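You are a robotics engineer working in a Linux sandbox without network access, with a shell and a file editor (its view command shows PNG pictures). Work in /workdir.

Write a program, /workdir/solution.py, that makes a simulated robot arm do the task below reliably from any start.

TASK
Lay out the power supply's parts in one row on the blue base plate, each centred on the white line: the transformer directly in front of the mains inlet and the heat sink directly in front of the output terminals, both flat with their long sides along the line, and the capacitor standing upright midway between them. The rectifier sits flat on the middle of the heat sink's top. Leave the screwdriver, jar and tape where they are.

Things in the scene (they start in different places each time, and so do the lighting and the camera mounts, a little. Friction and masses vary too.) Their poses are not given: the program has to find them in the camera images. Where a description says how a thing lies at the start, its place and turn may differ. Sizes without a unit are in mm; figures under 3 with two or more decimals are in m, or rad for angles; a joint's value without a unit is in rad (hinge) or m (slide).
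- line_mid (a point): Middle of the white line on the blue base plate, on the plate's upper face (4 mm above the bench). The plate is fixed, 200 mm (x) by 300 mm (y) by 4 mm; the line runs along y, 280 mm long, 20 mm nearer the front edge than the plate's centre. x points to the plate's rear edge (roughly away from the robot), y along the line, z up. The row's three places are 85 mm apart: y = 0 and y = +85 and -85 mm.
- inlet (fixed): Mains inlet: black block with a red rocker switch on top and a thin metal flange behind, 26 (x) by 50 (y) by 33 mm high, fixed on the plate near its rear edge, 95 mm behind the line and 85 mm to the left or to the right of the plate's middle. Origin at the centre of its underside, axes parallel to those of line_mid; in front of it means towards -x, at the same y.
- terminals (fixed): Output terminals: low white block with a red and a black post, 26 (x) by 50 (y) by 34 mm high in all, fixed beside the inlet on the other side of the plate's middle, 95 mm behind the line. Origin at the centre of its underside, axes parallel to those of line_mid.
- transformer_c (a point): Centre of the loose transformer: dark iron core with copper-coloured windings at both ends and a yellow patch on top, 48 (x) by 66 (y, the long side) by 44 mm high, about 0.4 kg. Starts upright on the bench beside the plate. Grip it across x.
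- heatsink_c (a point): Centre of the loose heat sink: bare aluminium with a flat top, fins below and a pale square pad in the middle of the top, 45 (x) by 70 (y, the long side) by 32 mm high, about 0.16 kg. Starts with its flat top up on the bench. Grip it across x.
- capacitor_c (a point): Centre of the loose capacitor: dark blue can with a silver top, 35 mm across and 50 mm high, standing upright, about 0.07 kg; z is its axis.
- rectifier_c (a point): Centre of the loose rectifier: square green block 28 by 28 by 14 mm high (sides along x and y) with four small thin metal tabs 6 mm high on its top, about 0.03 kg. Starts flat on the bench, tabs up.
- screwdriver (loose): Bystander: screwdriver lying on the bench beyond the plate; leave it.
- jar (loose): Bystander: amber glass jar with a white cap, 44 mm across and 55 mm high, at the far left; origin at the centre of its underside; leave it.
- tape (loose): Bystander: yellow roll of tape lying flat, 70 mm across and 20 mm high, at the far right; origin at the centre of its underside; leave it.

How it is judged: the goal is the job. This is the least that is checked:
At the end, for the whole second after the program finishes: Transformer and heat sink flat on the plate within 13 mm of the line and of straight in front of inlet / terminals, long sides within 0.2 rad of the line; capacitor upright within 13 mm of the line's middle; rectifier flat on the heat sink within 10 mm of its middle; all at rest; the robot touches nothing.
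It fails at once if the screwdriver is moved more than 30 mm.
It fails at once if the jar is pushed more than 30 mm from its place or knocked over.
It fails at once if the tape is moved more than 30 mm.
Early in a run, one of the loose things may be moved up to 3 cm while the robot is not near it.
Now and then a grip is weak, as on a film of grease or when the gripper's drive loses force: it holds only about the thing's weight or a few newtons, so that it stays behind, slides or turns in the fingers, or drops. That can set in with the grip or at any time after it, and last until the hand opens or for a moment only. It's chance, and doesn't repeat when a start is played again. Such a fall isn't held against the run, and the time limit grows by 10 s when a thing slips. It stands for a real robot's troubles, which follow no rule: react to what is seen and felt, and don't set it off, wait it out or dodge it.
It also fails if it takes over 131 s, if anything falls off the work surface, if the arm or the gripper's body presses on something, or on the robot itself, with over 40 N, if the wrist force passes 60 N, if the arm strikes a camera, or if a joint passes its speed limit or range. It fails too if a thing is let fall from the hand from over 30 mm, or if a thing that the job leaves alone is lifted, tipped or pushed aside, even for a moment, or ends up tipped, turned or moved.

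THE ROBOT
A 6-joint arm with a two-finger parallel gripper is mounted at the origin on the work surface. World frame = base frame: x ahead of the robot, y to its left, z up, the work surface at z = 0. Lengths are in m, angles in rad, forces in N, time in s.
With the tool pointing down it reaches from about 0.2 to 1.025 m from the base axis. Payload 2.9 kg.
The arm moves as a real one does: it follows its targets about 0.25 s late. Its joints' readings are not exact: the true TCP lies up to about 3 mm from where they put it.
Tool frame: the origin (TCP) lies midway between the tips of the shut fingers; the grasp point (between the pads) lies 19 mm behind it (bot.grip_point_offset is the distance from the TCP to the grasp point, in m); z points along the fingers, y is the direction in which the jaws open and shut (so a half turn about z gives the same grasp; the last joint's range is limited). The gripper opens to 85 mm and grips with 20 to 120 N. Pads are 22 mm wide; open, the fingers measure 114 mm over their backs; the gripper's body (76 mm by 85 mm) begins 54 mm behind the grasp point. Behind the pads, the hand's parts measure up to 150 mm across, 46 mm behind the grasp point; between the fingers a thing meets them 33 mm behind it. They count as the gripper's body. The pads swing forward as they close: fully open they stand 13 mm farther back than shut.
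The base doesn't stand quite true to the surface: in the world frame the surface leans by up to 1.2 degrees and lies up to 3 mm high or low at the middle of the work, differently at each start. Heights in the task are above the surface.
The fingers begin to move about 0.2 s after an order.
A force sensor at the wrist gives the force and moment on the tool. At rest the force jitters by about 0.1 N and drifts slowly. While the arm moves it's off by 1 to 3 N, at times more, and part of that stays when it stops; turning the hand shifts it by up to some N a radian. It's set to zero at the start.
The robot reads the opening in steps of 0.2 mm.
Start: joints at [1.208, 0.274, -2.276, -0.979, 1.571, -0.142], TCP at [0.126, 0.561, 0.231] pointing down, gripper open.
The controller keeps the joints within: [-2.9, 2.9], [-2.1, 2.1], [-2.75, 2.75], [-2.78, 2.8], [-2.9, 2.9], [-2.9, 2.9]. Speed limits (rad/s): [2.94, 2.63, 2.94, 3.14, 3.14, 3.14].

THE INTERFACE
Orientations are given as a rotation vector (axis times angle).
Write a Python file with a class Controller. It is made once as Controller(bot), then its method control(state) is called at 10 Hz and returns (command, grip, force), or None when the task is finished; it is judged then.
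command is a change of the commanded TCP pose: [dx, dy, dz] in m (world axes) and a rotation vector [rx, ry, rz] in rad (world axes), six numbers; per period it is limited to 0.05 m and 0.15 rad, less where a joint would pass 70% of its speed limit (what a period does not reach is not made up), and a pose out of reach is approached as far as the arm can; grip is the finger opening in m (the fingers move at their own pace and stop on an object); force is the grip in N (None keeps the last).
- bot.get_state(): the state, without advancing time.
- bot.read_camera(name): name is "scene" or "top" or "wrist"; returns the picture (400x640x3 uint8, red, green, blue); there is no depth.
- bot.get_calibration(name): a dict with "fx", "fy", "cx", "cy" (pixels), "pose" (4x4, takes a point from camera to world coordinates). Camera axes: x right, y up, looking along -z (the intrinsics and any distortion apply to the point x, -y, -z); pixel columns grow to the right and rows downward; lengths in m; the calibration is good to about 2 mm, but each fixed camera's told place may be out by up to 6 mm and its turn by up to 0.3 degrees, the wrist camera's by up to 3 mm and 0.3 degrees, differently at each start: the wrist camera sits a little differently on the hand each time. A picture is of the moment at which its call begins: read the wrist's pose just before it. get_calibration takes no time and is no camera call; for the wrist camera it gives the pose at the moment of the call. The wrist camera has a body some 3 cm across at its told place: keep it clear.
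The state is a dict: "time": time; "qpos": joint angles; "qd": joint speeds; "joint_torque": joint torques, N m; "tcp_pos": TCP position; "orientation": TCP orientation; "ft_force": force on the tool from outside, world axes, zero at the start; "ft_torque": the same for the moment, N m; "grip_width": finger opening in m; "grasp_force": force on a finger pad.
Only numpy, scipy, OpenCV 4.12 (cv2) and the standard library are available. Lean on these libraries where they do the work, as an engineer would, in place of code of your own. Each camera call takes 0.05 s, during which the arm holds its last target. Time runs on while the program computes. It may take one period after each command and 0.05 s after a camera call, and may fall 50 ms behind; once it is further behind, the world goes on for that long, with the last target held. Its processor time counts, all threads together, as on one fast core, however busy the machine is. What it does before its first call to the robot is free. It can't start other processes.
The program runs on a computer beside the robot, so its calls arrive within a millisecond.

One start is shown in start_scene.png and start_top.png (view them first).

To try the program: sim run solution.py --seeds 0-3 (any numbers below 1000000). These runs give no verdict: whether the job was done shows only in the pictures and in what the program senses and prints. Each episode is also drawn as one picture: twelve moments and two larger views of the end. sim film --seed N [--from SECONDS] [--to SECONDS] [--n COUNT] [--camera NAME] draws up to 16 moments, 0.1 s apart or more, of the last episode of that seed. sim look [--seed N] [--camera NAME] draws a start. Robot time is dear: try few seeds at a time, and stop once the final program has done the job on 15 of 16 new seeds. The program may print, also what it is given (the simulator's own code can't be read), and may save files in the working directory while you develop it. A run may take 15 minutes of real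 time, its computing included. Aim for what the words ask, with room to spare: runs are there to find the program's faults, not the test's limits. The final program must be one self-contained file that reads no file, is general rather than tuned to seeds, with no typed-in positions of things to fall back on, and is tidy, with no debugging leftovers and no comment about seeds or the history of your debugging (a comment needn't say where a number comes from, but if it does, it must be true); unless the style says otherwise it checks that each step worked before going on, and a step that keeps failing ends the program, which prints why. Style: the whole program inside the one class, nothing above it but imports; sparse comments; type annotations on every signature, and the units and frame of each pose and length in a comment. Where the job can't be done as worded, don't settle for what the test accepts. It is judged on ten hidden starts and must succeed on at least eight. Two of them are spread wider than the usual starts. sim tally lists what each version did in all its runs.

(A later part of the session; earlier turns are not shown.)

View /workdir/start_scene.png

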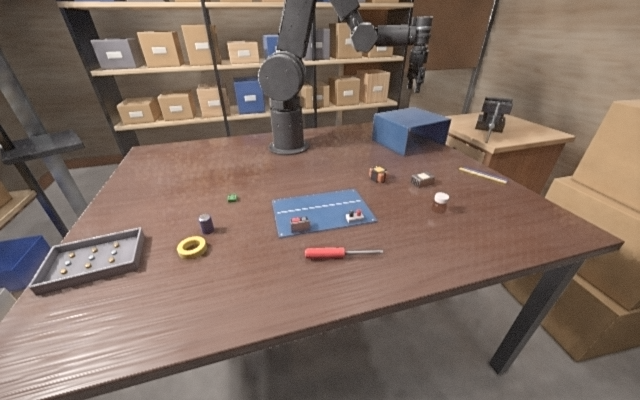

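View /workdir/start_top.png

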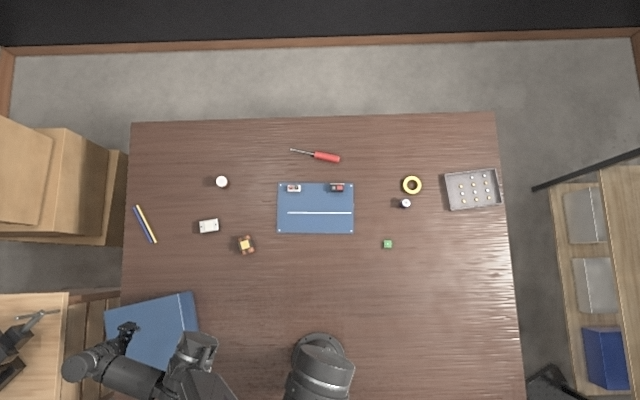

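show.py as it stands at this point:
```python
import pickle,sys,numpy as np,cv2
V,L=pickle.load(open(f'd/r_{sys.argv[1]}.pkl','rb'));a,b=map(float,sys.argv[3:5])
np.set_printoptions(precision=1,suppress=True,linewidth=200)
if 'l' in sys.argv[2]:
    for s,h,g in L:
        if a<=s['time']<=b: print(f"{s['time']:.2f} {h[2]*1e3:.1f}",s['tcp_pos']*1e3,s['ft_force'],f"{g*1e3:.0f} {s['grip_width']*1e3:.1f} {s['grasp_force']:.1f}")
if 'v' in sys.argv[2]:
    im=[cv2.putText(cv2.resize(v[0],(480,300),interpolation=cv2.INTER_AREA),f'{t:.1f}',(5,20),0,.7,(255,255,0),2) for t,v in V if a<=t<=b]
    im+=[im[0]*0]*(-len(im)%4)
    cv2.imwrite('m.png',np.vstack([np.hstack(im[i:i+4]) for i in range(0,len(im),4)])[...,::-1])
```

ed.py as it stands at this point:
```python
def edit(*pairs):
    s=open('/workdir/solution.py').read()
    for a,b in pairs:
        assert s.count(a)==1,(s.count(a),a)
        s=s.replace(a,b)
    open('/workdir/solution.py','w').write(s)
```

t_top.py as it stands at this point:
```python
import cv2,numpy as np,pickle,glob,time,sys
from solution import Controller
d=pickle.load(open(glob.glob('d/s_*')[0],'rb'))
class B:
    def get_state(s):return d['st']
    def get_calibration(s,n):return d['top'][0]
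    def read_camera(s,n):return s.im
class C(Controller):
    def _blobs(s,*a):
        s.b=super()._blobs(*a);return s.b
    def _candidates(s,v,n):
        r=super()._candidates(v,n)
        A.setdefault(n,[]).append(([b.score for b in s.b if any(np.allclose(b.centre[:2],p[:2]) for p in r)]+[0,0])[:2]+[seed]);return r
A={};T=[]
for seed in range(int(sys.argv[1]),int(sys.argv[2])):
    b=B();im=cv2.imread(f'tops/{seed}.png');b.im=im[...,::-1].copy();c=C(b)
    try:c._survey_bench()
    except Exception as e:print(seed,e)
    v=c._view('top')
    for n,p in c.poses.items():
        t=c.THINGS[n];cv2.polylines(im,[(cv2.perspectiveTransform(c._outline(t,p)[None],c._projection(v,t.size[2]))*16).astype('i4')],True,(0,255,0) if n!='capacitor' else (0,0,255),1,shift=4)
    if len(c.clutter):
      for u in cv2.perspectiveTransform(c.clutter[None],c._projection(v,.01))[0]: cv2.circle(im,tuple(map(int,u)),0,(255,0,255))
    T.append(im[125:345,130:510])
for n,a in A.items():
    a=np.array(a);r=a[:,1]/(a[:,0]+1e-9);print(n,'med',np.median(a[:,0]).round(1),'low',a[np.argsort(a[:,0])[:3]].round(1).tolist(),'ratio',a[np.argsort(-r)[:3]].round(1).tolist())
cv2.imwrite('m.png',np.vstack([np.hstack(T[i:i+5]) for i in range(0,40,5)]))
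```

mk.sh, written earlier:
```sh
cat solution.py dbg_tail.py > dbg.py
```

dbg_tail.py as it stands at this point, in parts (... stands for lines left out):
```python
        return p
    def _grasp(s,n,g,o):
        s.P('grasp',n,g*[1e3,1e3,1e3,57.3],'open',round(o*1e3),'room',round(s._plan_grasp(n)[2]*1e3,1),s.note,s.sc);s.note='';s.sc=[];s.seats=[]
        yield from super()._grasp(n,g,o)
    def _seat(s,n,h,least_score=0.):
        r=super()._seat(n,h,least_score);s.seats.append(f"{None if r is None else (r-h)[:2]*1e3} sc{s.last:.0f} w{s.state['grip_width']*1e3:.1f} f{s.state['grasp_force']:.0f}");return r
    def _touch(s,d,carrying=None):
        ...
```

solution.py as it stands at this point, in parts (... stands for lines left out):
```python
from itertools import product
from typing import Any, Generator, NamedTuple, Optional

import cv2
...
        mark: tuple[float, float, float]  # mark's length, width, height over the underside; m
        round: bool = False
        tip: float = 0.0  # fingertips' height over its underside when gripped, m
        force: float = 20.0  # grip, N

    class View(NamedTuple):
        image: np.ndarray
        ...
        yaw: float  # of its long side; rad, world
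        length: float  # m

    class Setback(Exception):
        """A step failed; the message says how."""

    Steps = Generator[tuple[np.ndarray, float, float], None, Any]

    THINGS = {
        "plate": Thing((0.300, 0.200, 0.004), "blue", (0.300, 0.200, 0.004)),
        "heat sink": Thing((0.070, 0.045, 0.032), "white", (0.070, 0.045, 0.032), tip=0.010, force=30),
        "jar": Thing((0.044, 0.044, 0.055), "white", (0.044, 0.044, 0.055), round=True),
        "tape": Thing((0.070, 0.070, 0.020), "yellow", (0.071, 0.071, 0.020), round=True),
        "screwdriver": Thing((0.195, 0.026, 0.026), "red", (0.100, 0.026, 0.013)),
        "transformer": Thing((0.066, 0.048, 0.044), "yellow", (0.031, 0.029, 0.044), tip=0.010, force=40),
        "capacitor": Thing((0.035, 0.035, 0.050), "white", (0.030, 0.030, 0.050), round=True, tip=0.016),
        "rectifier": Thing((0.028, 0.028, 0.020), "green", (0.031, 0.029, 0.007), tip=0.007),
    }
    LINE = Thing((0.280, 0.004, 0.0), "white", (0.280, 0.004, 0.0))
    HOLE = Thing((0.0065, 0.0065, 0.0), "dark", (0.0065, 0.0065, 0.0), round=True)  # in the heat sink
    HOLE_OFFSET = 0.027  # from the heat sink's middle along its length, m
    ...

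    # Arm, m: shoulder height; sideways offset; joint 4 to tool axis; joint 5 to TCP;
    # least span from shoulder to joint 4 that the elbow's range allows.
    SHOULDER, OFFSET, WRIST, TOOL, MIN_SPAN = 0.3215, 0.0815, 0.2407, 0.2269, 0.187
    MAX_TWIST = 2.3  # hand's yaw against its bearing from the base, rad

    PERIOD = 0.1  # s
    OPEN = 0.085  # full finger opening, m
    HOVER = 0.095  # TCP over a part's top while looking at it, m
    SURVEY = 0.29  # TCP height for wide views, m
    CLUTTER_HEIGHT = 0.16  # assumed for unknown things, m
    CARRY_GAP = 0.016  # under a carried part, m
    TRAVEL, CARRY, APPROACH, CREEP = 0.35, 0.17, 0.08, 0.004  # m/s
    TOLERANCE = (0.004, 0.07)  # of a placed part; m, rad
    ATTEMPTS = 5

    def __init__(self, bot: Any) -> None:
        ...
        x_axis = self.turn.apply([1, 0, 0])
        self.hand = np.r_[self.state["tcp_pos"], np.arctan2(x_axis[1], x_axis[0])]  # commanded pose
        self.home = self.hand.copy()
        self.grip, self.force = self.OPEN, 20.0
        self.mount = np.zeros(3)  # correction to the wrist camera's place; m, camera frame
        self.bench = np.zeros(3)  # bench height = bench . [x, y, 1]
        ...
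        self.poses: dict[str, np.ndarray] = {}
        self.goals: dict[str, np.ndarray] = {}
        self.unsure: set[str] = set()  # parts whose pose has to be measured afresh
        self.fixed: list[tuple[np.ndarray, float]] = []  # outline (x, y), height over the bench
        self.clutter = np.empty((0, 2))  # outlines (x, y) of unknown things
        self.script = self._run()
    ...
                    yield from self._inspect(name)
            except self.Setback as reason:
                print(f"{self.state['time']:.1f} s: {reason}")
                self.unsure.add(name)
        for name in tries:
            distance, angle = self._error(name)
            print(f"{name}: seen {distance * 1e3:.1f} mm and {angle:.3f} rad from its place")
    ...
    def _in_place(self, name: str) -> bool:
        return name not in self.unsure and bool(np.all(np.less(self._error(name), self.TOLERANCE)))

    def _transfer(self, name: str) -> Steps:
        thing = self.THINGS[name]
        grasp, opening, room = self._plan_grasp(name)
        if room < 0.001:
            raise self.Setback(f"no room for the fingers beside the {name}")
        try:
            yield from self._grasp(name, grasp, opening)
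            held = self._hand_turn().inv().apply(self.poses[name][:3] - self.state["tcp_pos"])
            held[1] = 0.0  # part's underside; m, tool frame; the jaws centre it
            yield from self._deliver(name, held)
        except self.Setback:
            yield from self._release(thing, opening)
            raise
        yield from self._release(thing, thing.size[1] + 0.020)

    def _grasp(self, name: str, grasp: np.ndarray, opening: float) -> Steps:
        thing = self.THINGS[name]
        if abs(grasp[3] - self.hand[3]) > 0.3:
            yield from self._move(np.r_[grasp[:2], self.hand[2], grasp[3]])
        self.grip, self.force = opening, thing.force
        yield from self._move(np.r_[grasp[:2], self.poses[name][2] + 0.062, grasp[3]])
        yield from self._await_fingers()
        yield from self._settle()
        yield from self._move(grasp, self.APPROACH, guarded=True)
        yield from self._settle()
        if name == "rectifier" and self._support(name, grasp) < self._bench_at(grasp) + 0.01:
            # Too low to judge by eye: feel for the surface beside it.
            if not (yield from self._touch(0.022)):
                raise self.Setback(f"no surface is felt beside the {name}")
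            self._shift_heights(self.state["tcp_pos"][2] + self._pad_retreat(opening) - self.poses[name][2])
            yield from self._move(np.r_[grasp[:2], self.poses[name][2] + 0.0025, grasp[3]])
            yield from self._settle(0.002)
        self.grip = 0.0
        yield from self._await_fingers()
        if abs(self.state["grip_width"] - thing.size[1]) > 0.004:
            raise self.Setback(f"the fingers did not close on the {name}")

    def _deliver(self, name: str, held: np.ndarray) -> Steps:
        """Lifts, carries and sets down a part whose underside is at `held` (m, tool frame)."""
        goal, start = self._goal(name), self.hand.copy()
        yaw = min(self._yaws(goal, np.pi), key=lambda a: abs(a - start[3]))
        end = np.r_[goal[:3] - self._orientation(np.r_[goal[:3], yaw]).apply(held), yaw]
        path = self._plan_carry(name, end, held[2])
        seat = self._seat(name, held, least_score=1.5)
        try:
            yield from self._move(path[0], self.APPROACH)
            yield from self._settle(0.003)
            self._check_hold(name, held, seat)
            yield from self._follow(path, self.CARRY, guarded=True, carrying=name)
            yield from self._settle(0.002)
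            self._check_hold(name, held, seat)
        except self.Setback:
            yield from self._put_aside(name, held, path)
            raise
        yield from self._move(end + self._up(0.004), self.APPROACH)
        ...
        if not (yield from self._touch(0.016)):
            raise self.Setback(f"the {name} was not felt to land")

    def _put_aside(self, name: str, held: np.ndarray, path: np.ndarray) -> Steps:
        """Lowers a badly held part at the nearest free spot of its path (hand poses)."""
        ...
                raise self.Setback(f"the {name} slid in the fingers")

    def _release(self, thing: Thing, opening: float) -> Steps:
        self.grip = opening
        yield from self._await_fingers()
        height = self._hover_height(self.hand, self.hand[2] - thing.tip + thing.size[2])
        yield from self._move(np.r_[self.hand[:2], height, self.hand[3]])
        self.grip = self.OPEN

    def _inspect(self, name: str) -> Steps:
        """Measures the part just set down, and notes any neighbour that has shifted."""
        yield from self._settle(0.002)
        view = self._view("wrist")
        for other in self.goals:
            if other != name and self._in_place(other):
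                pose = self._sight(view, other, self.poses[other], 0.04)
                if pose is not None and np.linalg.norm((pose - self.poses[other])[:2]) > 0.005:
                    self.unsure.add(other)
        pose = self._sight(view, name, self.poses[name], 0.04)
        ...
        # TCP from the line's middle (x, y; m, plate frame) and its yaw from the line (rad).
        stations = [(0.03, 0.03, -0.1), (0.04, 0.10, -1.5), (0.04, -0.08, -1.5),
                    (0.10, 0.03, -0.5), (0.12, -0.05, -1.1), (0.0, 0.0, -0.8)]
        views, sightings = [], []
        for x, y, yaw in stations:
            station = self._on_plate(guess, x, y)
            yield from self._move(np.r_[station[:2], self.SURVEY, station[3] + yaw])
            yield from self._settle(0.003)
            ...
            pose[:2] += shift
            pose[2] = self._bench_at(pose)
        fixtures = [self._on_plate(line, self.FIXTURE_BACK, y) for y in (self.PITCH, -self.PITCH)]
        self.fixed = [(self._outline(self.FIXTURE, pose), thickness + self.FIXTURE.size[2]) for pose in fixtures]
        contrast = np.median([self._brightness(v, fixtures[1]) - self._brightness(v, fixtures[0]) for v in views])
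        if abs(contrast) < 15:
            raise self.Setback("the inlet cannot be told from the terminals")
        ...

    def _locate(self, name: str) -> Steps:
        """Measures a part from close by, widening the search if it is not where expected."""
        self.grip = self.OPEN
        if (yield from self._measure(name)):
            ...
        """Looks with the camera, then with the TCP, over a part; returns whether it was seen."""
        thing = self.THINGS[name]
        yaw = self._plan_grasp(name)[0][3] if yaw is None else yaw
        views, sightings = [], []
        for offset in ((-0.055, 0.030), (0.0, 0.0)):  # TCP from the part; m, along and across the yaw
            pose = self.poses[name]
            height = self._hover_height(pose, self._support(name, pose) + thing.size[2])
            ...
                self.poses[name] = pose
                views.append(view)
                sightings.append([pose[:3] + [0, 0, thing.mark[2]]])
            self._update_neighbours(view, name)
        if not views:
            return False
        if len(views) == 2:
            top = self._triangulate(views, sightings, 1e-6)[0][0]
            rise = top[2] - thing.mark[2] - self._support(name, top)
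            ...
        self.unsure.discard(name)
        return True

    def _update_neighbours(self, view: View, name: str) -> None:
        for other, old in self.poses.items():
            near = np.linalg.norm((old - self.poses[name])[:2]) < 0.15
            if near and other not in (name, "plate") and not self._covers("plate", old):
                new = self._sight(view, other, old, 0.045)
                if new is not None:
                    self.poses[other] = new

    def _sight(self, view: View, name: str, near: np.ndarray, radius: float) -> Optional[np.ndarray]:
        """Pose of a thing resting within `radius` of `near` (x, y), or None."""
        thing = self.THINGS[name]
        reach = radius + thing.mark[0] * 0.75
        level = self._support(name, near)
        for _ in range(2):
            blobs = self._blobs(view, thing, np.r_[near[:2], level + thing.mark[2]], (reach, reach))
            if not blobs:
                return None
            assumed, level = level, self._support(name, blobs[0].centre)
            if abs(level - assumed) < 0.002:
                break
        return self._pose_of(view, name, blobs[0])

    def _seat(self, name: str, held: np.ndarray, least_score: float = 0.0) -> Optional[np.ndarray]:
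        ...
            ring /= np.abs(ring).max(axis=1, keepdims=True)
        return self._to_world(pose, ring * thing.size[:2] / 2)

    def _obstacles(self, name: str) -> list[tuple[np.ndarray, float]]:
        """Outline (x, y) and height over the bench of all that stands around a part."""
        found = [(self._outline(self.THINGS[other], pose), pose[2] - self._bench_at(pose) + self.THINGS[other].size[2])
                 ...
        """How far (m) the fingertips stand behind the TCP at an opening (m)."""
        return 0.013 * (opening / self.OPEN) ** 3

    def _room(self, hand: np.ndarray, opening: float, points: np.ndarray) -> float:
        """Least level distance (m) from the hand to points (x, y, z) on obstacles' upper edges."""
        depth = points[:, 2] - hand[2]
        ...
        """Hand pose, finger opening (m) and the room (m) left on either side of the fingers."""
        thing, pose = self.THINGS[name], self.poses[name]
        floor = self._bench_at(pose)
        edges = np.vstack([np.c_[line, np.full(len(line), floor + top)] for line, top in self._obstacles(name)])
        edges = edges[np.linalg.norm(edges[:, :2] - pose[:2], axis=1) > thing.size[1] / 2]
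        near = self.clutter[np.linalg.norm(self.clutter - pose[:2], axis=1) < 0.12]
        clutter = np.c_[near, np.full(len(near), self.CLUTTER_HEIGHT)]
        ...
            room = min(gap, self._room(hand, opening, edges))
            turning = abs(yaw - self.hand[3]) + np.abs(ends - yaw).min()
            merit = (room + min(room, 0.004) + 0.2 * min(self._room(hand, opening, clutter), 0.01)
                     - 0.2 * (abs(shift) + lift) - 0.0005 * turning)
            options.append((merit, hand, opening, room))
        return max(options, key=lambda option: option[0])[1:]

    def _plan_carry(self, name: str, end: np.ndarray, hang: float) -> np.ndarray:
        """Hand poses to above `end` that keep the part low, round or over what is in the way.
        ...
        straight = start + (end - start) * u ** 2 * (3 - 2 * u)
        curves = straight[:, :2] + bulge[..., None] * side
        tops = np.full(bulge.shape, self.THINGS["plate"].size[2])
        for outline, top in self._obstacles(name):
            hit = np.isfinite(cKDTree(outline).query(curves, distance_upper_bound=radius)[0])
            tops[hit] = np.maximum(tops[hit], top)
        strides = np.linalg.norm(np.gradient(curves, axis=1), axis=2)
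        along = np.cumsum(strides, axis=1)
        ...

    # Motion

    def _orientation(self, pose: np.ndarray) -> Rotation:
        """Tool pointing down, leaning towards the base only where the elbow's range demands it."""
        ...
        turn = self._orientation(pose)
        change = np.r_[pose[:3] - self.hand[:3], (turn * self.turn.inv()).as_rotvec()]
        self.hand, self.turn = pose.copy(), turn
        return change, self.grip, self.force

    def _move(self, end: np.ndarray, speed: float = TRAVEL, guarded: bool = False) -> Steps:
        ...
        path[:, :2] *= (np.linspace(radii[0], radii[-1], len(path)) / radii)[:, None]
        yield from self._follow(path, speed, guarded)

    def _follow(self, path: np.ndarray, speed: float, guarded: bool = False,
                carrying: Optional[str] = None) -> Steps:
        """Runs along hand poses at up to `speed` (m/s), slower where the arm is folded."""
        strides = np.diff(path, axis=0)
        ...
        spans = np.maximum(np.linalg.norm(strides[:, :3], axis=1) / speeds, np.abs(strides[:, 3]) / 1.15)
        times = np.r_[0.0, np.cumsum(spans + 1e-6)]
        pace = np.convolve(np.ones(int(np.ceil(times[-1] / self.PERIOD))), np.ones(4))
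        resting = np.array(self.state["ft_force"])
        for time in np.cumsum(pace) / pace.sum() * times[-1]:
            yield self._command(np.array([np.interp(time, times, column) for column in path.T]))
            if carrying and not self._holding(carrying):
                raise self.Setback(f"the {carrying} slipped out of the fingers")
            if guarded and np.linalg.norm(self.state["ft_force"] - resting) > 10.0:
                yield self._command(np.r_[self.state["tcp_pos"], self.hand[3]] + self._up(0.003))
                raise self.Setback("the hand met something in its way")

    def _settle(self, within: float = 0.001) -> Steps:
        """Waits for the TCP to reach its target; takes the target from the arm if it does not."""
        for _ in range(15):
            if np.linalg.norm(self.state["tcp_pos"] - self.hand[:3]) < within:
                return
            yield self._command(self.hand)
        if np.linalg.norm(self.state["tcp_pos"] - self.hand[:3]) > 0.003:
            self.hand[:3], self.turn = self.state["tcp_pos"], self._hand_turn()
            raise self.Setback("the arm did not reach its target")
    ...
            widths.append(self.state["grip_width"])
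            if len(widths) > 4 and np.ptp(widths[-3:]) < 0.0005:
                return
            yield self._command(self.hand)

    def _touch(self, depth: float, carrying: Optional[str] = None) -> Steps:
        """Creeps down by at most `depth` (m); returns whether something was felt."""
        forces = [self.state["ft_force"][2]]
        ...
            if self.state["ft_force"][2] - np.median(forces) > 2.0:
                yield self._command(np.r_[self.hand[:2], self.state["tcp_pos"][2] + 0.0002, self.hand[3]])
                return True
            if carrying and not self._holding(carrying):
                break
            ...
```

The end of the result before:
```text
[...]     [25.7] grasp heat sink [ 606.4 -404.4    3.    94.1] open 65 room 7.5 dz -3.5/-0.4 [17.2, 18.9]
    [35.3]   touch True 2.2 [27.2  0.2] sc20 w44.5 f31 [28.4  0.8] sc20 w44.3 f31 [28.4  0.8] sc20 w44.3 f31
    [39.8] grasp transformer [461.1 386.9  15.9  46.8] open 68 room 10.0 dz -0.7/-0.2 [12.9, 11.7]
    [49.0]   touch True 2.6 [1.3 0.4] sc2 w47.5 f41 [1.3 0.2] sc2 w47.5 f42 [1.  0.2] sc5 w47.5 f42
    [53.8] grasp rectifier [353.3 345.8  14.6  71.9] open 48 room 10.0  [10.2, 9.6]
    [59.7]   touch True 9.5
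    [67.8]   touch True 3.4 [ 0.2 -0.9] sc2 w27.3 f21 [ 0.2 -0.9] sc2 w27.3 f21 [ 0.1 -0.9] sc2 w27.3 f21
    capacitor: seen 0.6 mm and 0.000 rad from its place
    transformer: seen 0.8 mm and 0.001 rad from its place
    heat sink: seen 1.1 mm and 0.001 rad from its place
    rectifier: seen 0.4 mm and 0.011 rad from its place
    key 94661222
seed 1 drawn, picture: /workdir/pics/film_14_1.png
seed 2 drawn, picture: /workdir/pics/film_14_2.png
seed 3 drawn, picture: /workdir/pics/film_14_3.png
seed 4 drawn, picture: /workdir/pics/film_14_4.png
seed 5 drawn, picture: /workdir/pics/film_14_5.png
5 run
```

```bash
cd /workdir; python3 show.py 92749205 l 27.3 30.3; python3 show.py 92749205 v 24 33
```

View /workdir/m.png

View /workdir/pics/film_14_4.png

```text
27.30 16.0 [ 386.6 -324.5   16.7] [1.9 2.4 0.2] 0 65.1 0.0
27.40 16.0 [ 386.5 -324.5   16.6] [1.9 2.4 0.1] 0 65.1 0.0
27.50 16.0 [ 386.5 -324.5   16.5] [2.  2.3 0.4] 0 52.0 0.0
27.60 16.0 [ 386.7 -324.7   16.8] [2.1 2.2 2.1] 0 44.5 30.8
27.70 16.0 [ 386.7 -324.7   16.8] [1.8 2.6 1.5] 0 44.5 30.7
27.80 16.0 [ 386.9 -324.5   16.8] [ 1.8  2.4 -0.8] 0 44.5 24.2
27.95 17.7 [ 386.9 -324.5   16.8] [ 2.1  2.3 -0.2] 0 45.0 5.0
28.05 21.2 [ 386.9 -324.5   16.8] [ 2.   2.4 -0.4] 0 45.0 5.0
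28.15 26.4 [ 386.5 -324.1   16.2] [ 2.4  2.7 -0.1] 0 45.0 4.8
28.25 31.6 [ 386.3 -323.8   17.1] [ 1.6  2.2 -1. ] 0 45.0 4.6
28.35 35.0 [ 387.8 -325.5   23.1] [ 1.8  1.1 -0.2] 0 45.0 3.8
28.45 36.8 [ 388.2 -325.9   29.8] [ 2.7  2.7 -0.2] 0 45.0 3.9
28.55 36.8 [ 387.7 -325.4   34.3] [ 2.1  2.2 -0. ] 0 44.7 4.9
28.70 36.8 [ 387.3 -324.9   36.8] [ 2.1  1.9 -0. ] 0 44.5 5.0
28.80 36.8 [ 387.  -324.6   36.8] [2.3 2.  0.2] 0 44.5 5.1
28.90 36.8 [ 386.8 -324.4   36.7] [2.3 2.  0.3] 0 44.5 5.4
29.00 36.8 [ 386.7 -324.2   36.8] [ 2.1  2.  -0.5] 0 44.5 5.3
29.10 36.4 [ 386.6 -324.2   36.9] [ 2.   2.4 -0.2] 0 44.5 5.0
29.20 36.0 [ 386.6 -324.2   37. ] [ 1.8  2.3 -0.4] 0 44.5 4.8
29.30 35.6 [ 386.6 -324.2   37. ] [ 1.7  2.  -0.3] 0 44.5 4.8
29.40 35.2 [ 386.6 -324.2   37. ] [ 1.7  2.2 -0.4] 0 44.5 4.8
29.50 34.8 [ 386.6 -324.2   37. ] [ 1.8  2.3 -0.2] 0 44.5 4.8
29.60 34.4 [ 386.6 -324.2   37. ] [ 1.7  2.2 -0.5] 0 44.5 4.8
29.70 34.0 [ 387.  -324.6   37.6] [0.6 2.6 6.5] 0 43.4 4.5
29.80 37.8 [ 387.5 -325.2   38.2] [ 0.7  1.  14.8] 0 40.0 8.9
29.90 37.8 [ 387.4 -325.1   38.1] [0.7 1.6 9.5] 65 40.7 5.5
30.00 37.8 [ 387.4 -325.1   38.1] [0.9 1.8 4.9] 65 41.4 3.2
30.10 37.8 [ 386.9 -324.5   37.3] [1.7 2.3 0.1] 65 54.5 0.0
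30.20 37.8 [ 386.5 -324.1   36.6] [ 1.9  2.2 -0.2] 65 64.9 0.0
30.30 45.1 [ 386.4 -323.9   36.5] [ 2.1  2.4 -0.3] 65 65.1 0.0
```

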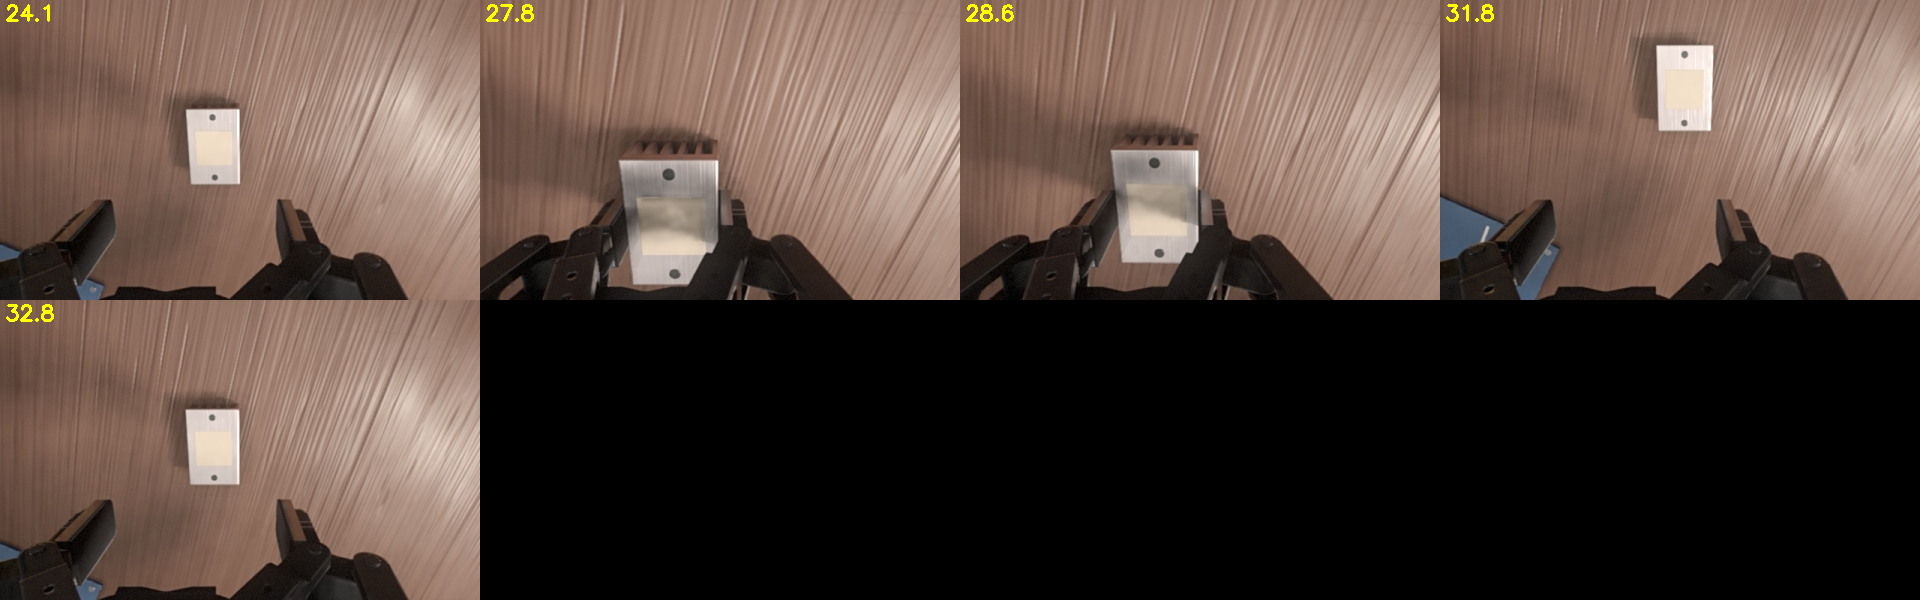

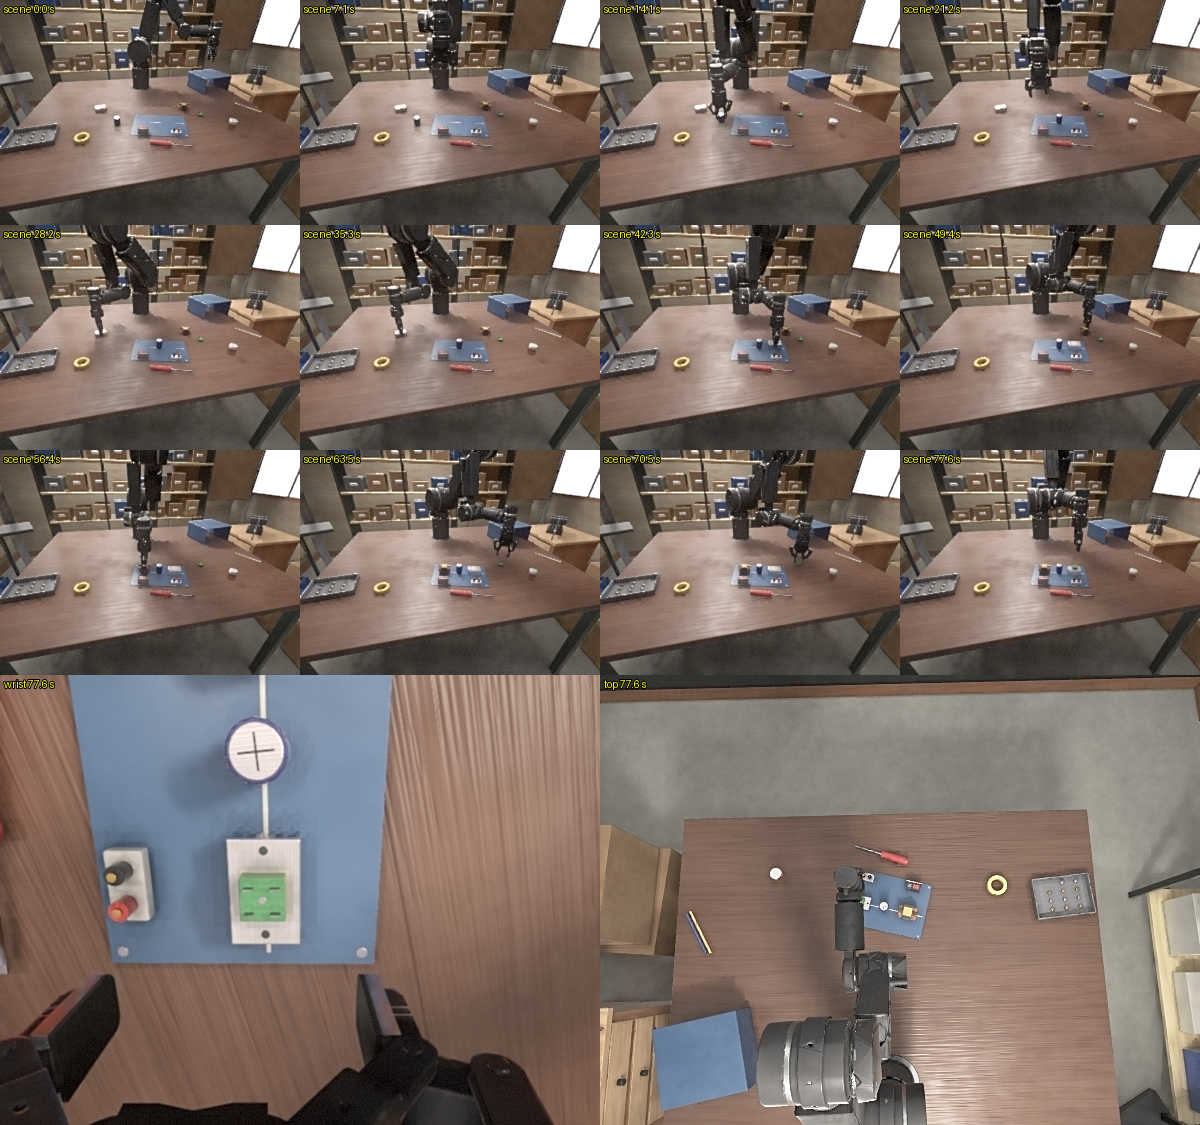

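```bash
cd /workdir; python3 - <<'E'
from ed import edit
import re
def method(name,new):
    s=open('solution.py').read()
    m=re.search(r'    def '+name+r'\(.*?(?=\n    def |\n    # [A-Z]|\Z)',s,re.S)
    open('solution.py','w').write(s[:m.start()]+new.lstrip('\n')+s[m.end():])
edit(
("        force: float = 20.0  # grip, N\n",""),(", force=30",""),(", force=40",""),
("self.grip, self.force = self.OPEN, 20.0","self.grip = self.OPEN"),
("self.grip, self.force = opening, thing.force","self.grip = opening"),
("return change, self.grip, self.force","return change, self.grip, self.FORCE"),
("    HOVER = 0.095","    FORCE = 25.0  # of the grip, N\n    HOVER = 0.095"),
("0.2269, 0.187","0.2269, 0.1855"),
("CARRY_GAP = 0.016","CARRY_GAP = 0.014"),
("0.35, 0.17, 0.08, 0.004","0.35, 0.21, 0.08, 0.003"),
('''        "capacitor": Thing((0.035, 0.035, 0.050), "white", (0.030, 0.030, 0.050), round=True, tip=0.016),
''',''),
('''tip=0.007),
''','''tip=0.007),
        "capacitor": Thing((0.035, 0.035, 0.050), "white", (0.030, 0.030, 0.050), round=True, tip=0.016),
'''),
('''    class Setback(''','''    class Load(NamedTuple):
        name: str
        foot: np.ndarray  # middle of its underside; m, tool frame
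        seat: Optional[np.ndarray]  # direction to its mark when gripped; wrist camera frame

    class Setback('''),
("import Any, Generator,","import Any, Callable, Generator,"),
("        self.fixed: list","        self.beside: set[str] = set()  # things just seen next to the part being picked\n        self.fixed: list"),
('''                self.unsure.add(name)
        for name in tries:''','''                nearby = (other for other in tries if self._apart(name, other) < 0.12)
                self.unsure |= {name, *filter(self._in_place, nearby)}
        for name in tries:'''),
)
method('_rank','''
    def _rank(self, name: str) -> tuple[bool, bool, bool, bool, float]:
        """Sort key: rectifier last, hindered parts late, else capacitor, then the longest way."""
        way = np.linalg.norm((self._goal(name) - self.poses[name])[:2])
        hemmed_in = self._plan_grasp(name)[2] < 0.005
        return name == "rectifier", self._place_taken(name), hemmed_in, name != "capacitor", -way

    def _place_taken(self, name: str) -> bool:
        if name == "rectifier":
            return False
        points = np.vstack([outline for outline, _ in self._obstacles(name).values()])
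        needed = np.array(self.THINGS[name].size[:2]) / 2 + [0.005, 0.028]  # with the open fingers
        return bool(np.any(np.all(np.abs(self._to_local(self.goals[name], points)) < needed, axis=1)))
''')
method('_transfer','''
    def _transfer(self, name: str) -> Steps:
        grasp, opening, room = self._plan_grasp(name)
        if room < 0.001:
            raise self.Setback(f"no room for the fingers beside the {name}")
        if self._place_taken(name):
            raise self.Setback(f"something lies at the place of the {name}")
        try:
            load = yield from self._grasp(name, grasp, opening)
            yield from self._deliver(load)
        except self.Setback:
            yield from self._release(name, opening)
            raise
        yield from self._release(name, opening)
''')
method('_grasp','''
    def _grasp(self, name: str, grasp: np.ndarray, opening: float) -> Steps:
        """Grips a part at a hand pose, coming down with an opening (m); returns the load."""
        width = self.THINGS[name].size[1]
        if abs(grasp[3] - self.hand[3]) > 0.3:
            yield from self._move(np.r_[grasp[:2], self.hand[2], grasp[3]])
        self.grip = opening
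        yield from self._move(np.r_[grasp[:2], self.poses[name][2] + 0.065, grasp[3]])
        yield from self._await_fingers()
        yield from self._settle()
        yield from self._move(grasp, self.APPROACH, self._collision_guard())
        yield from self._settle()
        if name == "rectifier" and self._support(name, grasp) < self._bench_at(grasp) + 0.01:
            # Too low to judge by eye: feel for the surface beside it.
            if not (yield from self._touch(0.022)):
                raise self.Setback(f"no surface is felt beside the {name}")
            tips = self.state["tcp_pos"][2] + self._pad_retreat(opening)
            self._shift_heights(tips - self._dip(grasp, opening) - self.poses[name][2])
            yield from self._move(np.r_[grasp[:2], tips + 0.002, grasp[3]])
            yield from self._settle(0.002)
        # Closing no further keeps pads that slip off the part from swinging down onto its top.
        self.grip = width - 0.007
        yield from self._await_fingers()
        if abs(self.state["grip_width"] - width) > 0.004:
            raise self.Setback(f"the fingers did not close on the {name}")
        foot = self._hand_turn().inv().apply(self.poses[name][:3] - self.state["tcp_pos"])
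        foot[1] = 0.0  # the jaws centre it
        return self.Load(name, foot, self._seat(name, foot))
''')
method('_deliver','''
    def _deliver(self, load: Load) -> Steps:
        """Lifts the load, carries it to its goal and lowers it until it is felt to land."""
        goal, start = self._goal(load.name), self.hand.copy()
        yaw = min(self._yaws(goal, np.pi), key=lambda angle: abs(angle - start[3]))
        end = np.r_[goal[:3] - self._orientation(np.r_[goal[:3], yaw]).apply(load.foot), yaw]
        sag = (self._lean(start) + self._lean(end)) * self.THINGS[load.name].size[0] / 2
        path = self._plan_carry(load.name, end, load.foot[2] + sag)
        guard, slides = self._collision_guard(), []

        def watch() -> None:
            if not self._holding(load.name):
                raise self.Setback(f"the {load.name} slipped out of the fingers")
            slides.append(self._slide(load))
            if len(slides) > 1 and all(slide is not None and slide > 0.008 for slide in slides[-2:]):
                raise self.Setback(f"the {load.name} slid in the fingers")
            if self.state["grasp_force"] < self.FORCE / 3:
                raise self.Setback(f"the grip on the {load.name} went weak")
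            guard()

        try:
            yield from self._move(path[0], self.APPROACH, watch)
            yield from self._settle(0.003, watch)
            yield from self._follow(path, self.CARRY, watch)
            yield from self._move(end + self._up(self.CARRY_GAP + sag), self.APPROACH, watch)
            yield from self._settle(0.002, watch)
        except self.Setback:
            yield from self._put_aside(load, path)
            raise
        doubt = 0.010 if slides[-1] is None else min(slides[-1], 0.010)
        self.poses[load.name] = goal.copy()
        yield from self._move(end + self._up(0.004 + sag + doubt), self.APPROACH)
        yield from self._settle()
        if not (yield from self._touch(0.014 + sag + doubt, load)):
            raise self.Setback(f"the {load.name} was not felt to land")
''')
method('_put_aside','''
    def _put_aside(self, load: Load, path: np.ndarray) -> Steps:
        """Lowers a badly held load at the nearest free, level spot of its path (hand poses)."""
        self.poses[load.name][:2] = self.state["tcp_pos"][:2]
        if not self._holding(load.name):
            return
        heights = path[:, 2] - self._bench_at(path)
        to_rim = np.abs(self._to_local(self.poses["plate"], path[:, :2])) - np.array(self.THINGS["plate"].size[:2]) / 2
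        free = heights < heights.min() + 0.004
        if (self._slide(load) or 0.0) < 0.008:  # else it may be dragging already
            free &= np.abs(to_rim.max(axis=1)) > self.THINGS[load.name].size[0] / 2
        free[[0, -1]] = True
        distance = np.linalg.norm(path[:, :2] - self.hand[:2], axis=1)
        here, spot = np.argmin(distance), np.argmin(np.where(free, distance, np.inf))
        if here != spot:
            way = path[np.linspace(here, spot, abs(spot - here) + 1).round().astype(int)]
            for command in self._follow(np.vstack([self.hand, way]), self.APPROACH):
                yield command
                self.poses[load.name][:2] = self.state["tcp_pos"][:2]
                if not self._holding(load.name):
                    return
        yield from self._settle(0.002)
        self.poses[load.name][:2] = self.hand[:2]
        gap = self.hand[2] - load.foot[2] - self._support(load.name, self.hand)
        yield from self._touch(gap + 0.004, load)
''')
method('_check_hold','')
method('_release','''
    def _release(self, name: str, opening: float) -> Steps:
        thing, self.grip = self.THINGS[name], opening
        yield from self._await_fingers()
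        height = self._hover_height(self.hand, self.hand[2] - thing.tip + thing.size[2])
        yield from self._move(np.r_[self.hand[:2], height, self.hand[3]], self.CARRY)
        self.grip = self.OPEN
''')
method('_inspect','''
    def _inspect(self, name: str) -> Steps:
        yield from self._settle(0.002)
        pose = self._sight(self._view("wrist"), name, self.poses[name], 0.04)
        if pose is None:
            raise self.Setback(f"the {name} is not seen at its place")
        self.poses[name] = pose
''')
method('_update_neighbours','''
    def _update_neighbours(self, view: View, name: str) -> None:
        for other, old in self.poses.items():
            near = self._apart(name, other) < 0.13 + self.THINGS[other].size[0] / 2
            if near and other not in (name, "plate") and not self._covers("plate", old):
                new = self._sight(view, other, old, 0.055)
                if new is not None:
                    self.poses[other] = new
                    self.beside.add(other)
''')
method('_sight','''
    def _sight(self, view: View, name: str, near: np.ndarray, radius: float) -> Optional[np.ndarray]:
        """Pose of a thing resting within about `radius` (m) of `near` (x, y), or None."""
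        thing = self.THINGS[name]
        reach = radius + thing.mark[0] * 0.75
        level = self._support(name, near)
        for _ in range(2):
            blobs = self._blobs(view, thing, np.r_[near[:2], level + thing.mark[2]], (reach, reach))
            assumed, level = level, self._support(name, blobs[0].centre) if blobs else self._bench_at(near)
            if abs(level - assumed) < 0.002:
                break
        return self._pose_of(view, name, blobs[0]) if blobs and blobs[0].score > 1.5 else None
''')
method('_seat','''
    def _seat(self, name: str, foot: np.ndarray) -> Optional[np.ndarray]:
        """Direction (wrist camera frame) to the mark of the part gripped at `foot` (m, tool frame)."""
        thing, tcp, turn = self.THINGS[name], self.bot.get_state()["tcp_pos"], self._hand_turn()
        view = self._view("wrist")
        expected = foot - [0, 0, thing.mark[2]]
        if name == "heat sink":  # the fingers hide its outline
            thing, expected = self.HOLE, expected + [self.HOLE_OFFSET, 0, 0]
        elif name == "rectifier":  # from here its side shows too
            thing = thing._replace(mark=(0.036, 0.030, 0.0))
        reach = thing.mark[0] + 0.012
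        for sunk in (0.0, 0.014):
            blobs = self._blobs(view, thing, tcp + turn.apply(expected + [0, 0, sunk]), (reach, reach))
            if blobs and blobs[0].score > 1.0:
                ray = (blobs[0].centre - view.eye) @ view.turn
                return ray / np.linalg.norm(ray)
        return None

    def _slide(self, load: Load) -> Optional[float]:
        """At most how far (m) the load has slid down the pads; None if that cannot be seen."""
        seat = self._seat(load.name, load.foot)
        if seat is None or load.seat is None:
            return None
        return float(np.linalg.norm(seat - load.seat)) * self.SLIDE_PER_RAD
''')
method('_obstacles','''
    def _obstacles(self, name: str) -> dict[str, tuple[np.ndarray, float]]:
        """Outline (x, y) and height over the bench of all that stands around a part."""
        found = dict(self.fixed)
        for other, pose in self.poses.items():
            if other not in (name, "plate"):
                thing = self.THINGS[other]
                found[other] = self._outline(thing, pose), pose[2] - self._bench_at(pose) + thing.size[2]
        return found

    def _apart(self, name: str, other: str) -> float:
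        return float(np.linalg.norm((self.poses[name] - self.poses[other])[:2]))
''')
method('_orientation','''
    def _lean(self, pose: np.ndarray) -> float:
        """How far (rad) the tool must point towards the base for the elbow to stay in range."""
        radius = np.sqrt(pose[:2] @ pose[:2] - self.OFFSET ** 2)

        def slack(lean: float) -> float:
            out = radius + self.TOOL * np.sin(lean) - self.WRIST * np.cos(lean)
            up = pose[2] + self.TOOL * np.cos(lean) + self.WRIST * np.sin(lean) - self.SHOULDER
            return np.hypot(out, up) - self.MIN_SPAN

        return brentq(slack, 0.0, 1.0) if slack(0.0) < 0 else 0.0

    def _orientation(self, pose: np.ndarray) -> Rotation:
        bearing = np.arctan2(pose[1], pose[0]) - np.arcsin(self.OFFSET / np.linalg.norm(pose[:2]))
        axis = np.r_[self._heading(bearing + np.pi / 2), 0.0]
        return Rotation.from_rotvec(self._lean(pose) * axis) * Rotation.from_euler("xz", [np.pi, pose[3]])
''')
method('_move','''
    def _collision_guard(self) -> Watch:
        """A check that backs off and raises when the wrist force jumps."""
        forces = [np.array(self.state["ft_force"])] * 5

        def guard() -> None:
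            forces.append(np.array(self.state["ft_force"]))
            if np.linalg.norm(forces[-1] - forces[-6]) > 12.0:
                raise self.Collision("the hand met something in its way")

        return guard

    def _step(self, pose: np.ndarray, watch: Optional[Watch]) -> Steps:
        yield self._command(pose)
        try:
            if watch:
                watch()
        except self.Collision:
            back = self.state["tcp_pos"] + [0, 0, 0.003] - self.hand[:3]
            for stop in np.linspace(self.hand, self.hand + np.r_[back, 0], int(np.linalg.norm(back) / 0.03) + 2)[1:]:
                yield self._command(stop)
            raise

    def _move(self, end: np.ndarray, speed: float = TRAVEL, watch: Optional[Watch] = None) -> Steps:
        """Moves the hand to a pose along an arc about the base."""
        if np.allclose(self.hand, end, atol=0.0005):
            return
        path = np.linspace(self.hand, end, 30)
        radii = np.linalg.norm(path[:, :2], axis=1)
        path[:, :2] *= (np.linspace(radii[0], radii[-1], len(path)) / radii)[:, None]
        yield from self._follow(path, speed, watch)
''')
edit(
('''speed: float, guarded: bool = False,
                carrying: Optional[str] = None) -> Steps:''','''speed: float, watch: Optional[Watch] = None) -> Steps:'''),
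('''        resting = np.array(self.state["ft_force"])
''',''),
('''            yield self._command(np.array([np.interp(time, times, column) for column in path.T]))
            if carrying and not self._holding(carrying):
                raise self.Setback(f"the {carrying} slipped out of the fingers")
            if guarded and np.linalg.norm(self.state["ft_force"] - resting) > 10.0:
                yield self._command(np.r_[self.state["tcp_pos"], self.hand[3]] + self._up(0.003))
                raise self.Setback("the hand met something in its way")
''','''            yield from self._step(np.array([np.interp(time, times, column) for column in path.T]), watch)
'''),
("within: float = 0.001)","within: float = 0.001, watch: Optional[Watch] = None)"),
('''            yield self._command(self.hand)
        if np.linalg''','''            yield from self._step(self.hand, watch)
        if np.linalg'''),
("depth: float, carrying: Optional[str] = None","depth: float, load: Optional[Load] = None"),
("if carrying and not self._holding(carrying):","if load and not self._holding(load.name):"),
('''    Steps = Generator[tuple[np.ndarray, float, float], None, Any]
''','''    class Collision(Setback):
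        """The hand or its load ran into something."""

    Steps = Generator[tuple[np.ndarray, float, float], None, Any]
    Watch = Callable[[], None]  # called after every period of a move; raises to end it
'''),
("A check that backs off and raises when","A watch that raises when"),
("    ATTEMPTS = 5","    SLIDE_PER_RAD = 0.33  # a load's slide for each rad that its mark shifts in the wrist camera, m\n    ATTEMPTS = 5"),
("self.fixed: list[tuple[np.ndarray, float]] = []","self.fixed: dict[str, tuple[np.ndarray, float]] = {}"),
('''        self.fixed = [(self._outline(self.FIXTURE, pose), thickness + self.FIXTURE.size[2]) for pose in fixtures]
''','''        for side, pose in zip(("left", "right"), fixtures):
            self.fixed[side] = self._outline(self.FIXTURE, pose), thickness + self.FIXTURE.size[2]
'''),
('''        edges = np.vstack([np.c_[line, np.full(len(line), floor + top)] for line, top in self._obstacles(name)])
''','''        edges = np.vstack([np.c_[outline, np.full(len(outline), floor + top)]
                           for outline, top in self._obstacles(name).values()])
'''),
('''        return max(options, key=lambda option: option[0])[1:]
''','''        _, hand, opening, room = max(options, key=lambda option: option[0])
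        return hand + self._up(self._dip(hand, opening)), opening, room
'''),
('''    def _room(''','''    def _dip(self, hand: np.ndarray, opening: float) -> float:
        """How much lower (m) the tool's lean puts the lowest corner of the fingertips."""
        return float(np.abs(self._orientation(hand).as_matrix()[2, :2]) @ [0.011, opening / 2 + 0.007])

    def _room('''),
('''        for outline, top in self._obstacles(name):
            hit = np.isfinite(cKDTree(outline).query(curves, distance_upper_bound=radius)[0])
''','''        for other, (outline, top) in self._obstacles(name).items():
            # A loose thing away from the hand may have been moved since it was seen.
            certain = other in self.fixed or other in self.beside or self._covers("plate", self.poses[other])
            berth = radius + (0.0 if certain else 0.03)
            hit = np.isfinite(cKDTree(outline).query(curves, distance_upper_bound=berth)[0])
'''),
('''        views, sightings = [], []
        for offset''','''        views, sightings = [], []
        self.beside.clear()
        for offset'''),
('''        if not views:
            return False
''','''        if not views or np.linalg.norm(sightings[0][0] - sightings[-1][0]) > 0.008:
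            return False
'''),
("- 0.0005 * turning)","- 0.0005 * turning - 0.5 * self._dip(hand, opening))"),
)
s=open('solution.py').read().replace("\n\n\n    def","\n\n    def");open('solution.py','w').write(s)
t=open('dbg_tail.py').read().split("    def _seat")[0].replace("        yield from super()._grasp","        return (yield from super()._grasp").replace("._grasp(n,g,o)\n","._grasp(n,g,o))\n")
t+='''    def _slide(s,l):
        r=super()._slide(l);s.seats.append(-1e-3 if r is None else r);return r
    def _touch(s,d,load=None):
        z=s.hand[2];r=yield from super()._touch(d,load);a=np.array(s.seats or [0])*1e3
        s.P('  touch',r,f"{(z-s.hand[2])*1e3:.1f} slide max {a.max():.1f} last {a[-1]:.1f} none {(a<0).sum()}/{len(a)} f {s.state['grasp_force']:.0f} lean {s._lean(s.hand)*57:.1f}");return r
'''
open('dbg_tail.py','w').write(t)
E
for s in $(seq 60 159); do f=$(sim look --seed $s --camera top | awk '{print $2}'); mv $f tops/$s.png; done;  python3 t_top.py 0 160; sh mk.sh; sim run dbg.py --seeds 30-32
```

```text
plate med 3.3 low [[1.2, 0.0, 41.0], [1.5, 0.0, 144.0], [1.8, 0.0, 86.0]] ratio [[4.4, 0.0, 0.0], [4.6, 0.0, 1.0], [3.6, 0.0, 2.0]]
heat sink med 16.1 low [[8.2, 0.0, 81.0], [8.9, 0.0, 79.0], [9.3, 0.0, 65.0]] ratio [[16.1, 0.6, 96.0], [18.1, 0.5, 64.0], [15.7, 0.4, 33.0]]
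jar med 17.7 low [[2.4, 0.0, 114.0], [2.5, 0.0, 47.0], [6.0, 0.0, 3.0]] ratio [[22.0, 3.2, 96.0], [19.9, 1.7, 24.0], [17.6, 1.3, 100.0]]
tape med 8.8 low [[1.8, 0.0, 149.0], [2.2, 0.0, 110.0], [2.6, 0.0, 148.0]] ratio [[10.7, 0.0, 0.0], [10.1, 0.0, 1.0], [7.4, 0.0, 2.0]]
screwdriver med 0.0 low [[0, 0, 0], [0, 0, 1], [0, 0, 2]] ratio [[0, 0, 0], [0, 0, 1], [0, 0, 2]]
transformer med 5.8 low [[0.4, 0.0, 96.0], [2.2, 0.0, 110.0], [2.8, 0.0, 24.0]] ratio [[6.0, 0.0, 0.0], [5.8, 0.0, 1.0], [5.6, 0.0, 2.0]]
rectifier med 4.1 low [[0.7, 0.0, 133.0], [0.7, 0.0, 96.0], [1.2, 0.0, 32.0]] ratio [[3.6, 0.0, 0.0], [3.6, 0.0, 1.0], [3.4, 0.0, 2.0]]
capacitor med 19.2 low [[10.3, 0.0, 133.0], [10.5, 0.0, 58.0], [12.6, 0.0, 61.0]] ratio [[18.1, 2.0, 5.0], [16.8, 1.6, 64.0], [20.0, 1.3, 148.0]]
seed 30: ran (54.57 s, 0.12 s of it while the program computed)
  peaks (forces smoothed over 0.04 s; joint_speed as a share of its limit): {'wrist_N': 11.53, 'joint_speed': 0.38}
  printed:
    [6.4] line 0.2801 [1.8 4.4] mount [1.7 1.2 0.7]
    [9.0] grasp capacitor [ 528.5 -363.8   18.7   21. ] open 55 room 10.0 dz 1.8/0.4 [22.5, 6.3, 17.0]
    [15.2]   touch True 2.7 slide max -1.0 last -1.0 none 4/4 f 26 lean 0.0
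    16.6 s: the hand met something in its way
    [18.4] grasp capacitor [ 528.4 -363.9   18.7   45.8] open 55 room 10.0  [22.8, 19.4]
    [24.4]   touch True 2.7 slide max 0.4 last 0.4 none 0/4 f 26 lean 0.0
    25.8 s: the hand met something in its way
    [27.5] grasp capacitor [ 528.1 -363.8   18.7   57.6] open 55 room 10.0  [23.1, 20.7]
    [33.5]   touch True 2.7 slide max 0.3 last 0.2 none 0/4 f 26 lean 0.0
    34.9 s: the hand met something in its way
    [36.6] grasp capacitor [ 528.2 -363.4   18.7   72.3] open 55 room 10.0  [22.7, 22.0]
    [42.6]   touch True 2.7 slide max 0.2 last 0.2 none 0/4 f 26 lean 0.0
    44.0 s: the hand met something in its way
    [45.9] grasp capacitor [ 528.1 -363.4   18.7   83.2] open 55 room 10.0  [21.3, 25.3]
    [51.9]   touch True 2.7 slide max 0.2 last 0.1 none 0/4 f 26 lean 0.0
    53.3 s: the hand met something in its way
    Stopped: the capacitor is not in place after 5 attempts
    key 80772183
seed 31: ran (54.57 s, 0.12 s of it while the program computed)
  peaks (forces smoothed over 0.04 s; joint_speed as a share of its limit): {'wrist_N': 12.09, 'joint_speed': 0.37}
  printed:
    [6.5] line 0.2796 [8.8 9.4] mount [-2.7 -1.  -0.2]
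    [9.6] grasp capacitor [541.3 342.6  21.8  23.1] open 55 room 10.0 dz 2.9/0.8 [20.2, 19.7]
    [15.6]   touch True 2.8 slide max 0.3 last 0.3 none 0/4 f 26 lean 0.0
    17.0 s: the hand met something in its way
    [18.7] grasp capacitor [541.  343.3  21.8  28.5] open 55 room 10.0  [13.6, 19.5]
    [24.7]   touch True 2.8 slide max 0.2 last 0.2 none 0/4 f 26 lean 0.0
    26.1 s: the hand met something in its way
    [27.9] grasp capacitor [540.8 343.7  21.8  35.9] open 55 room 10.0  [14.5, 19.7]
    [33.8]   touch True 2.8 slide max 0.2 last 0.2 none 0/4 f 26 lean 0.0
    35.2 s: the hand met something in its way
    [37.0] grasp capacitor [540.4 344.3  21.8  47.2] open 55 room 10.0  [14.4, 20.2]
    [42.9]   touch True 2.7 slide max 0.2 last 0.2 none 0/4 f 26 lean 0.0
    44.3 s: the hand met something in its way
    [46.2] grasp capacitor [539.6 345.2  21.8  59.2] open 55 room 10.0  [15.5, 20.4]
    [51.9]   touch True 2.7 slide max 0.4 last 0.0 none 0/4 f 26 lean 0.0
    53.3 s: the hand met something in its way
    Stopped: the capacitor is not in place after 5 attempts
    key 104048669
seed 32: ran (7.6 s, 0.1 s of it while the program computed)
  peaks (forces smoothed over 0.04 s; joint_speed as a share of its limit): {'wrist_N': 0.91, 'joint_speed': 0.37}
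  printed:
    [6.2] line 0.2798 [7.3 8.8] mount [ 1.9  0.4 -0.2]
    Stopped: the inlet cannot be told from the terminals
    key 87130761
seed 30 drawn, picture: /workdir/pics/film_17_30.png
seed 31 drawn, picture: /workdir/pics/film_17_31.png
seed 32 drawn, picture: /workdir/pics/film_17_32.png
3 run
```

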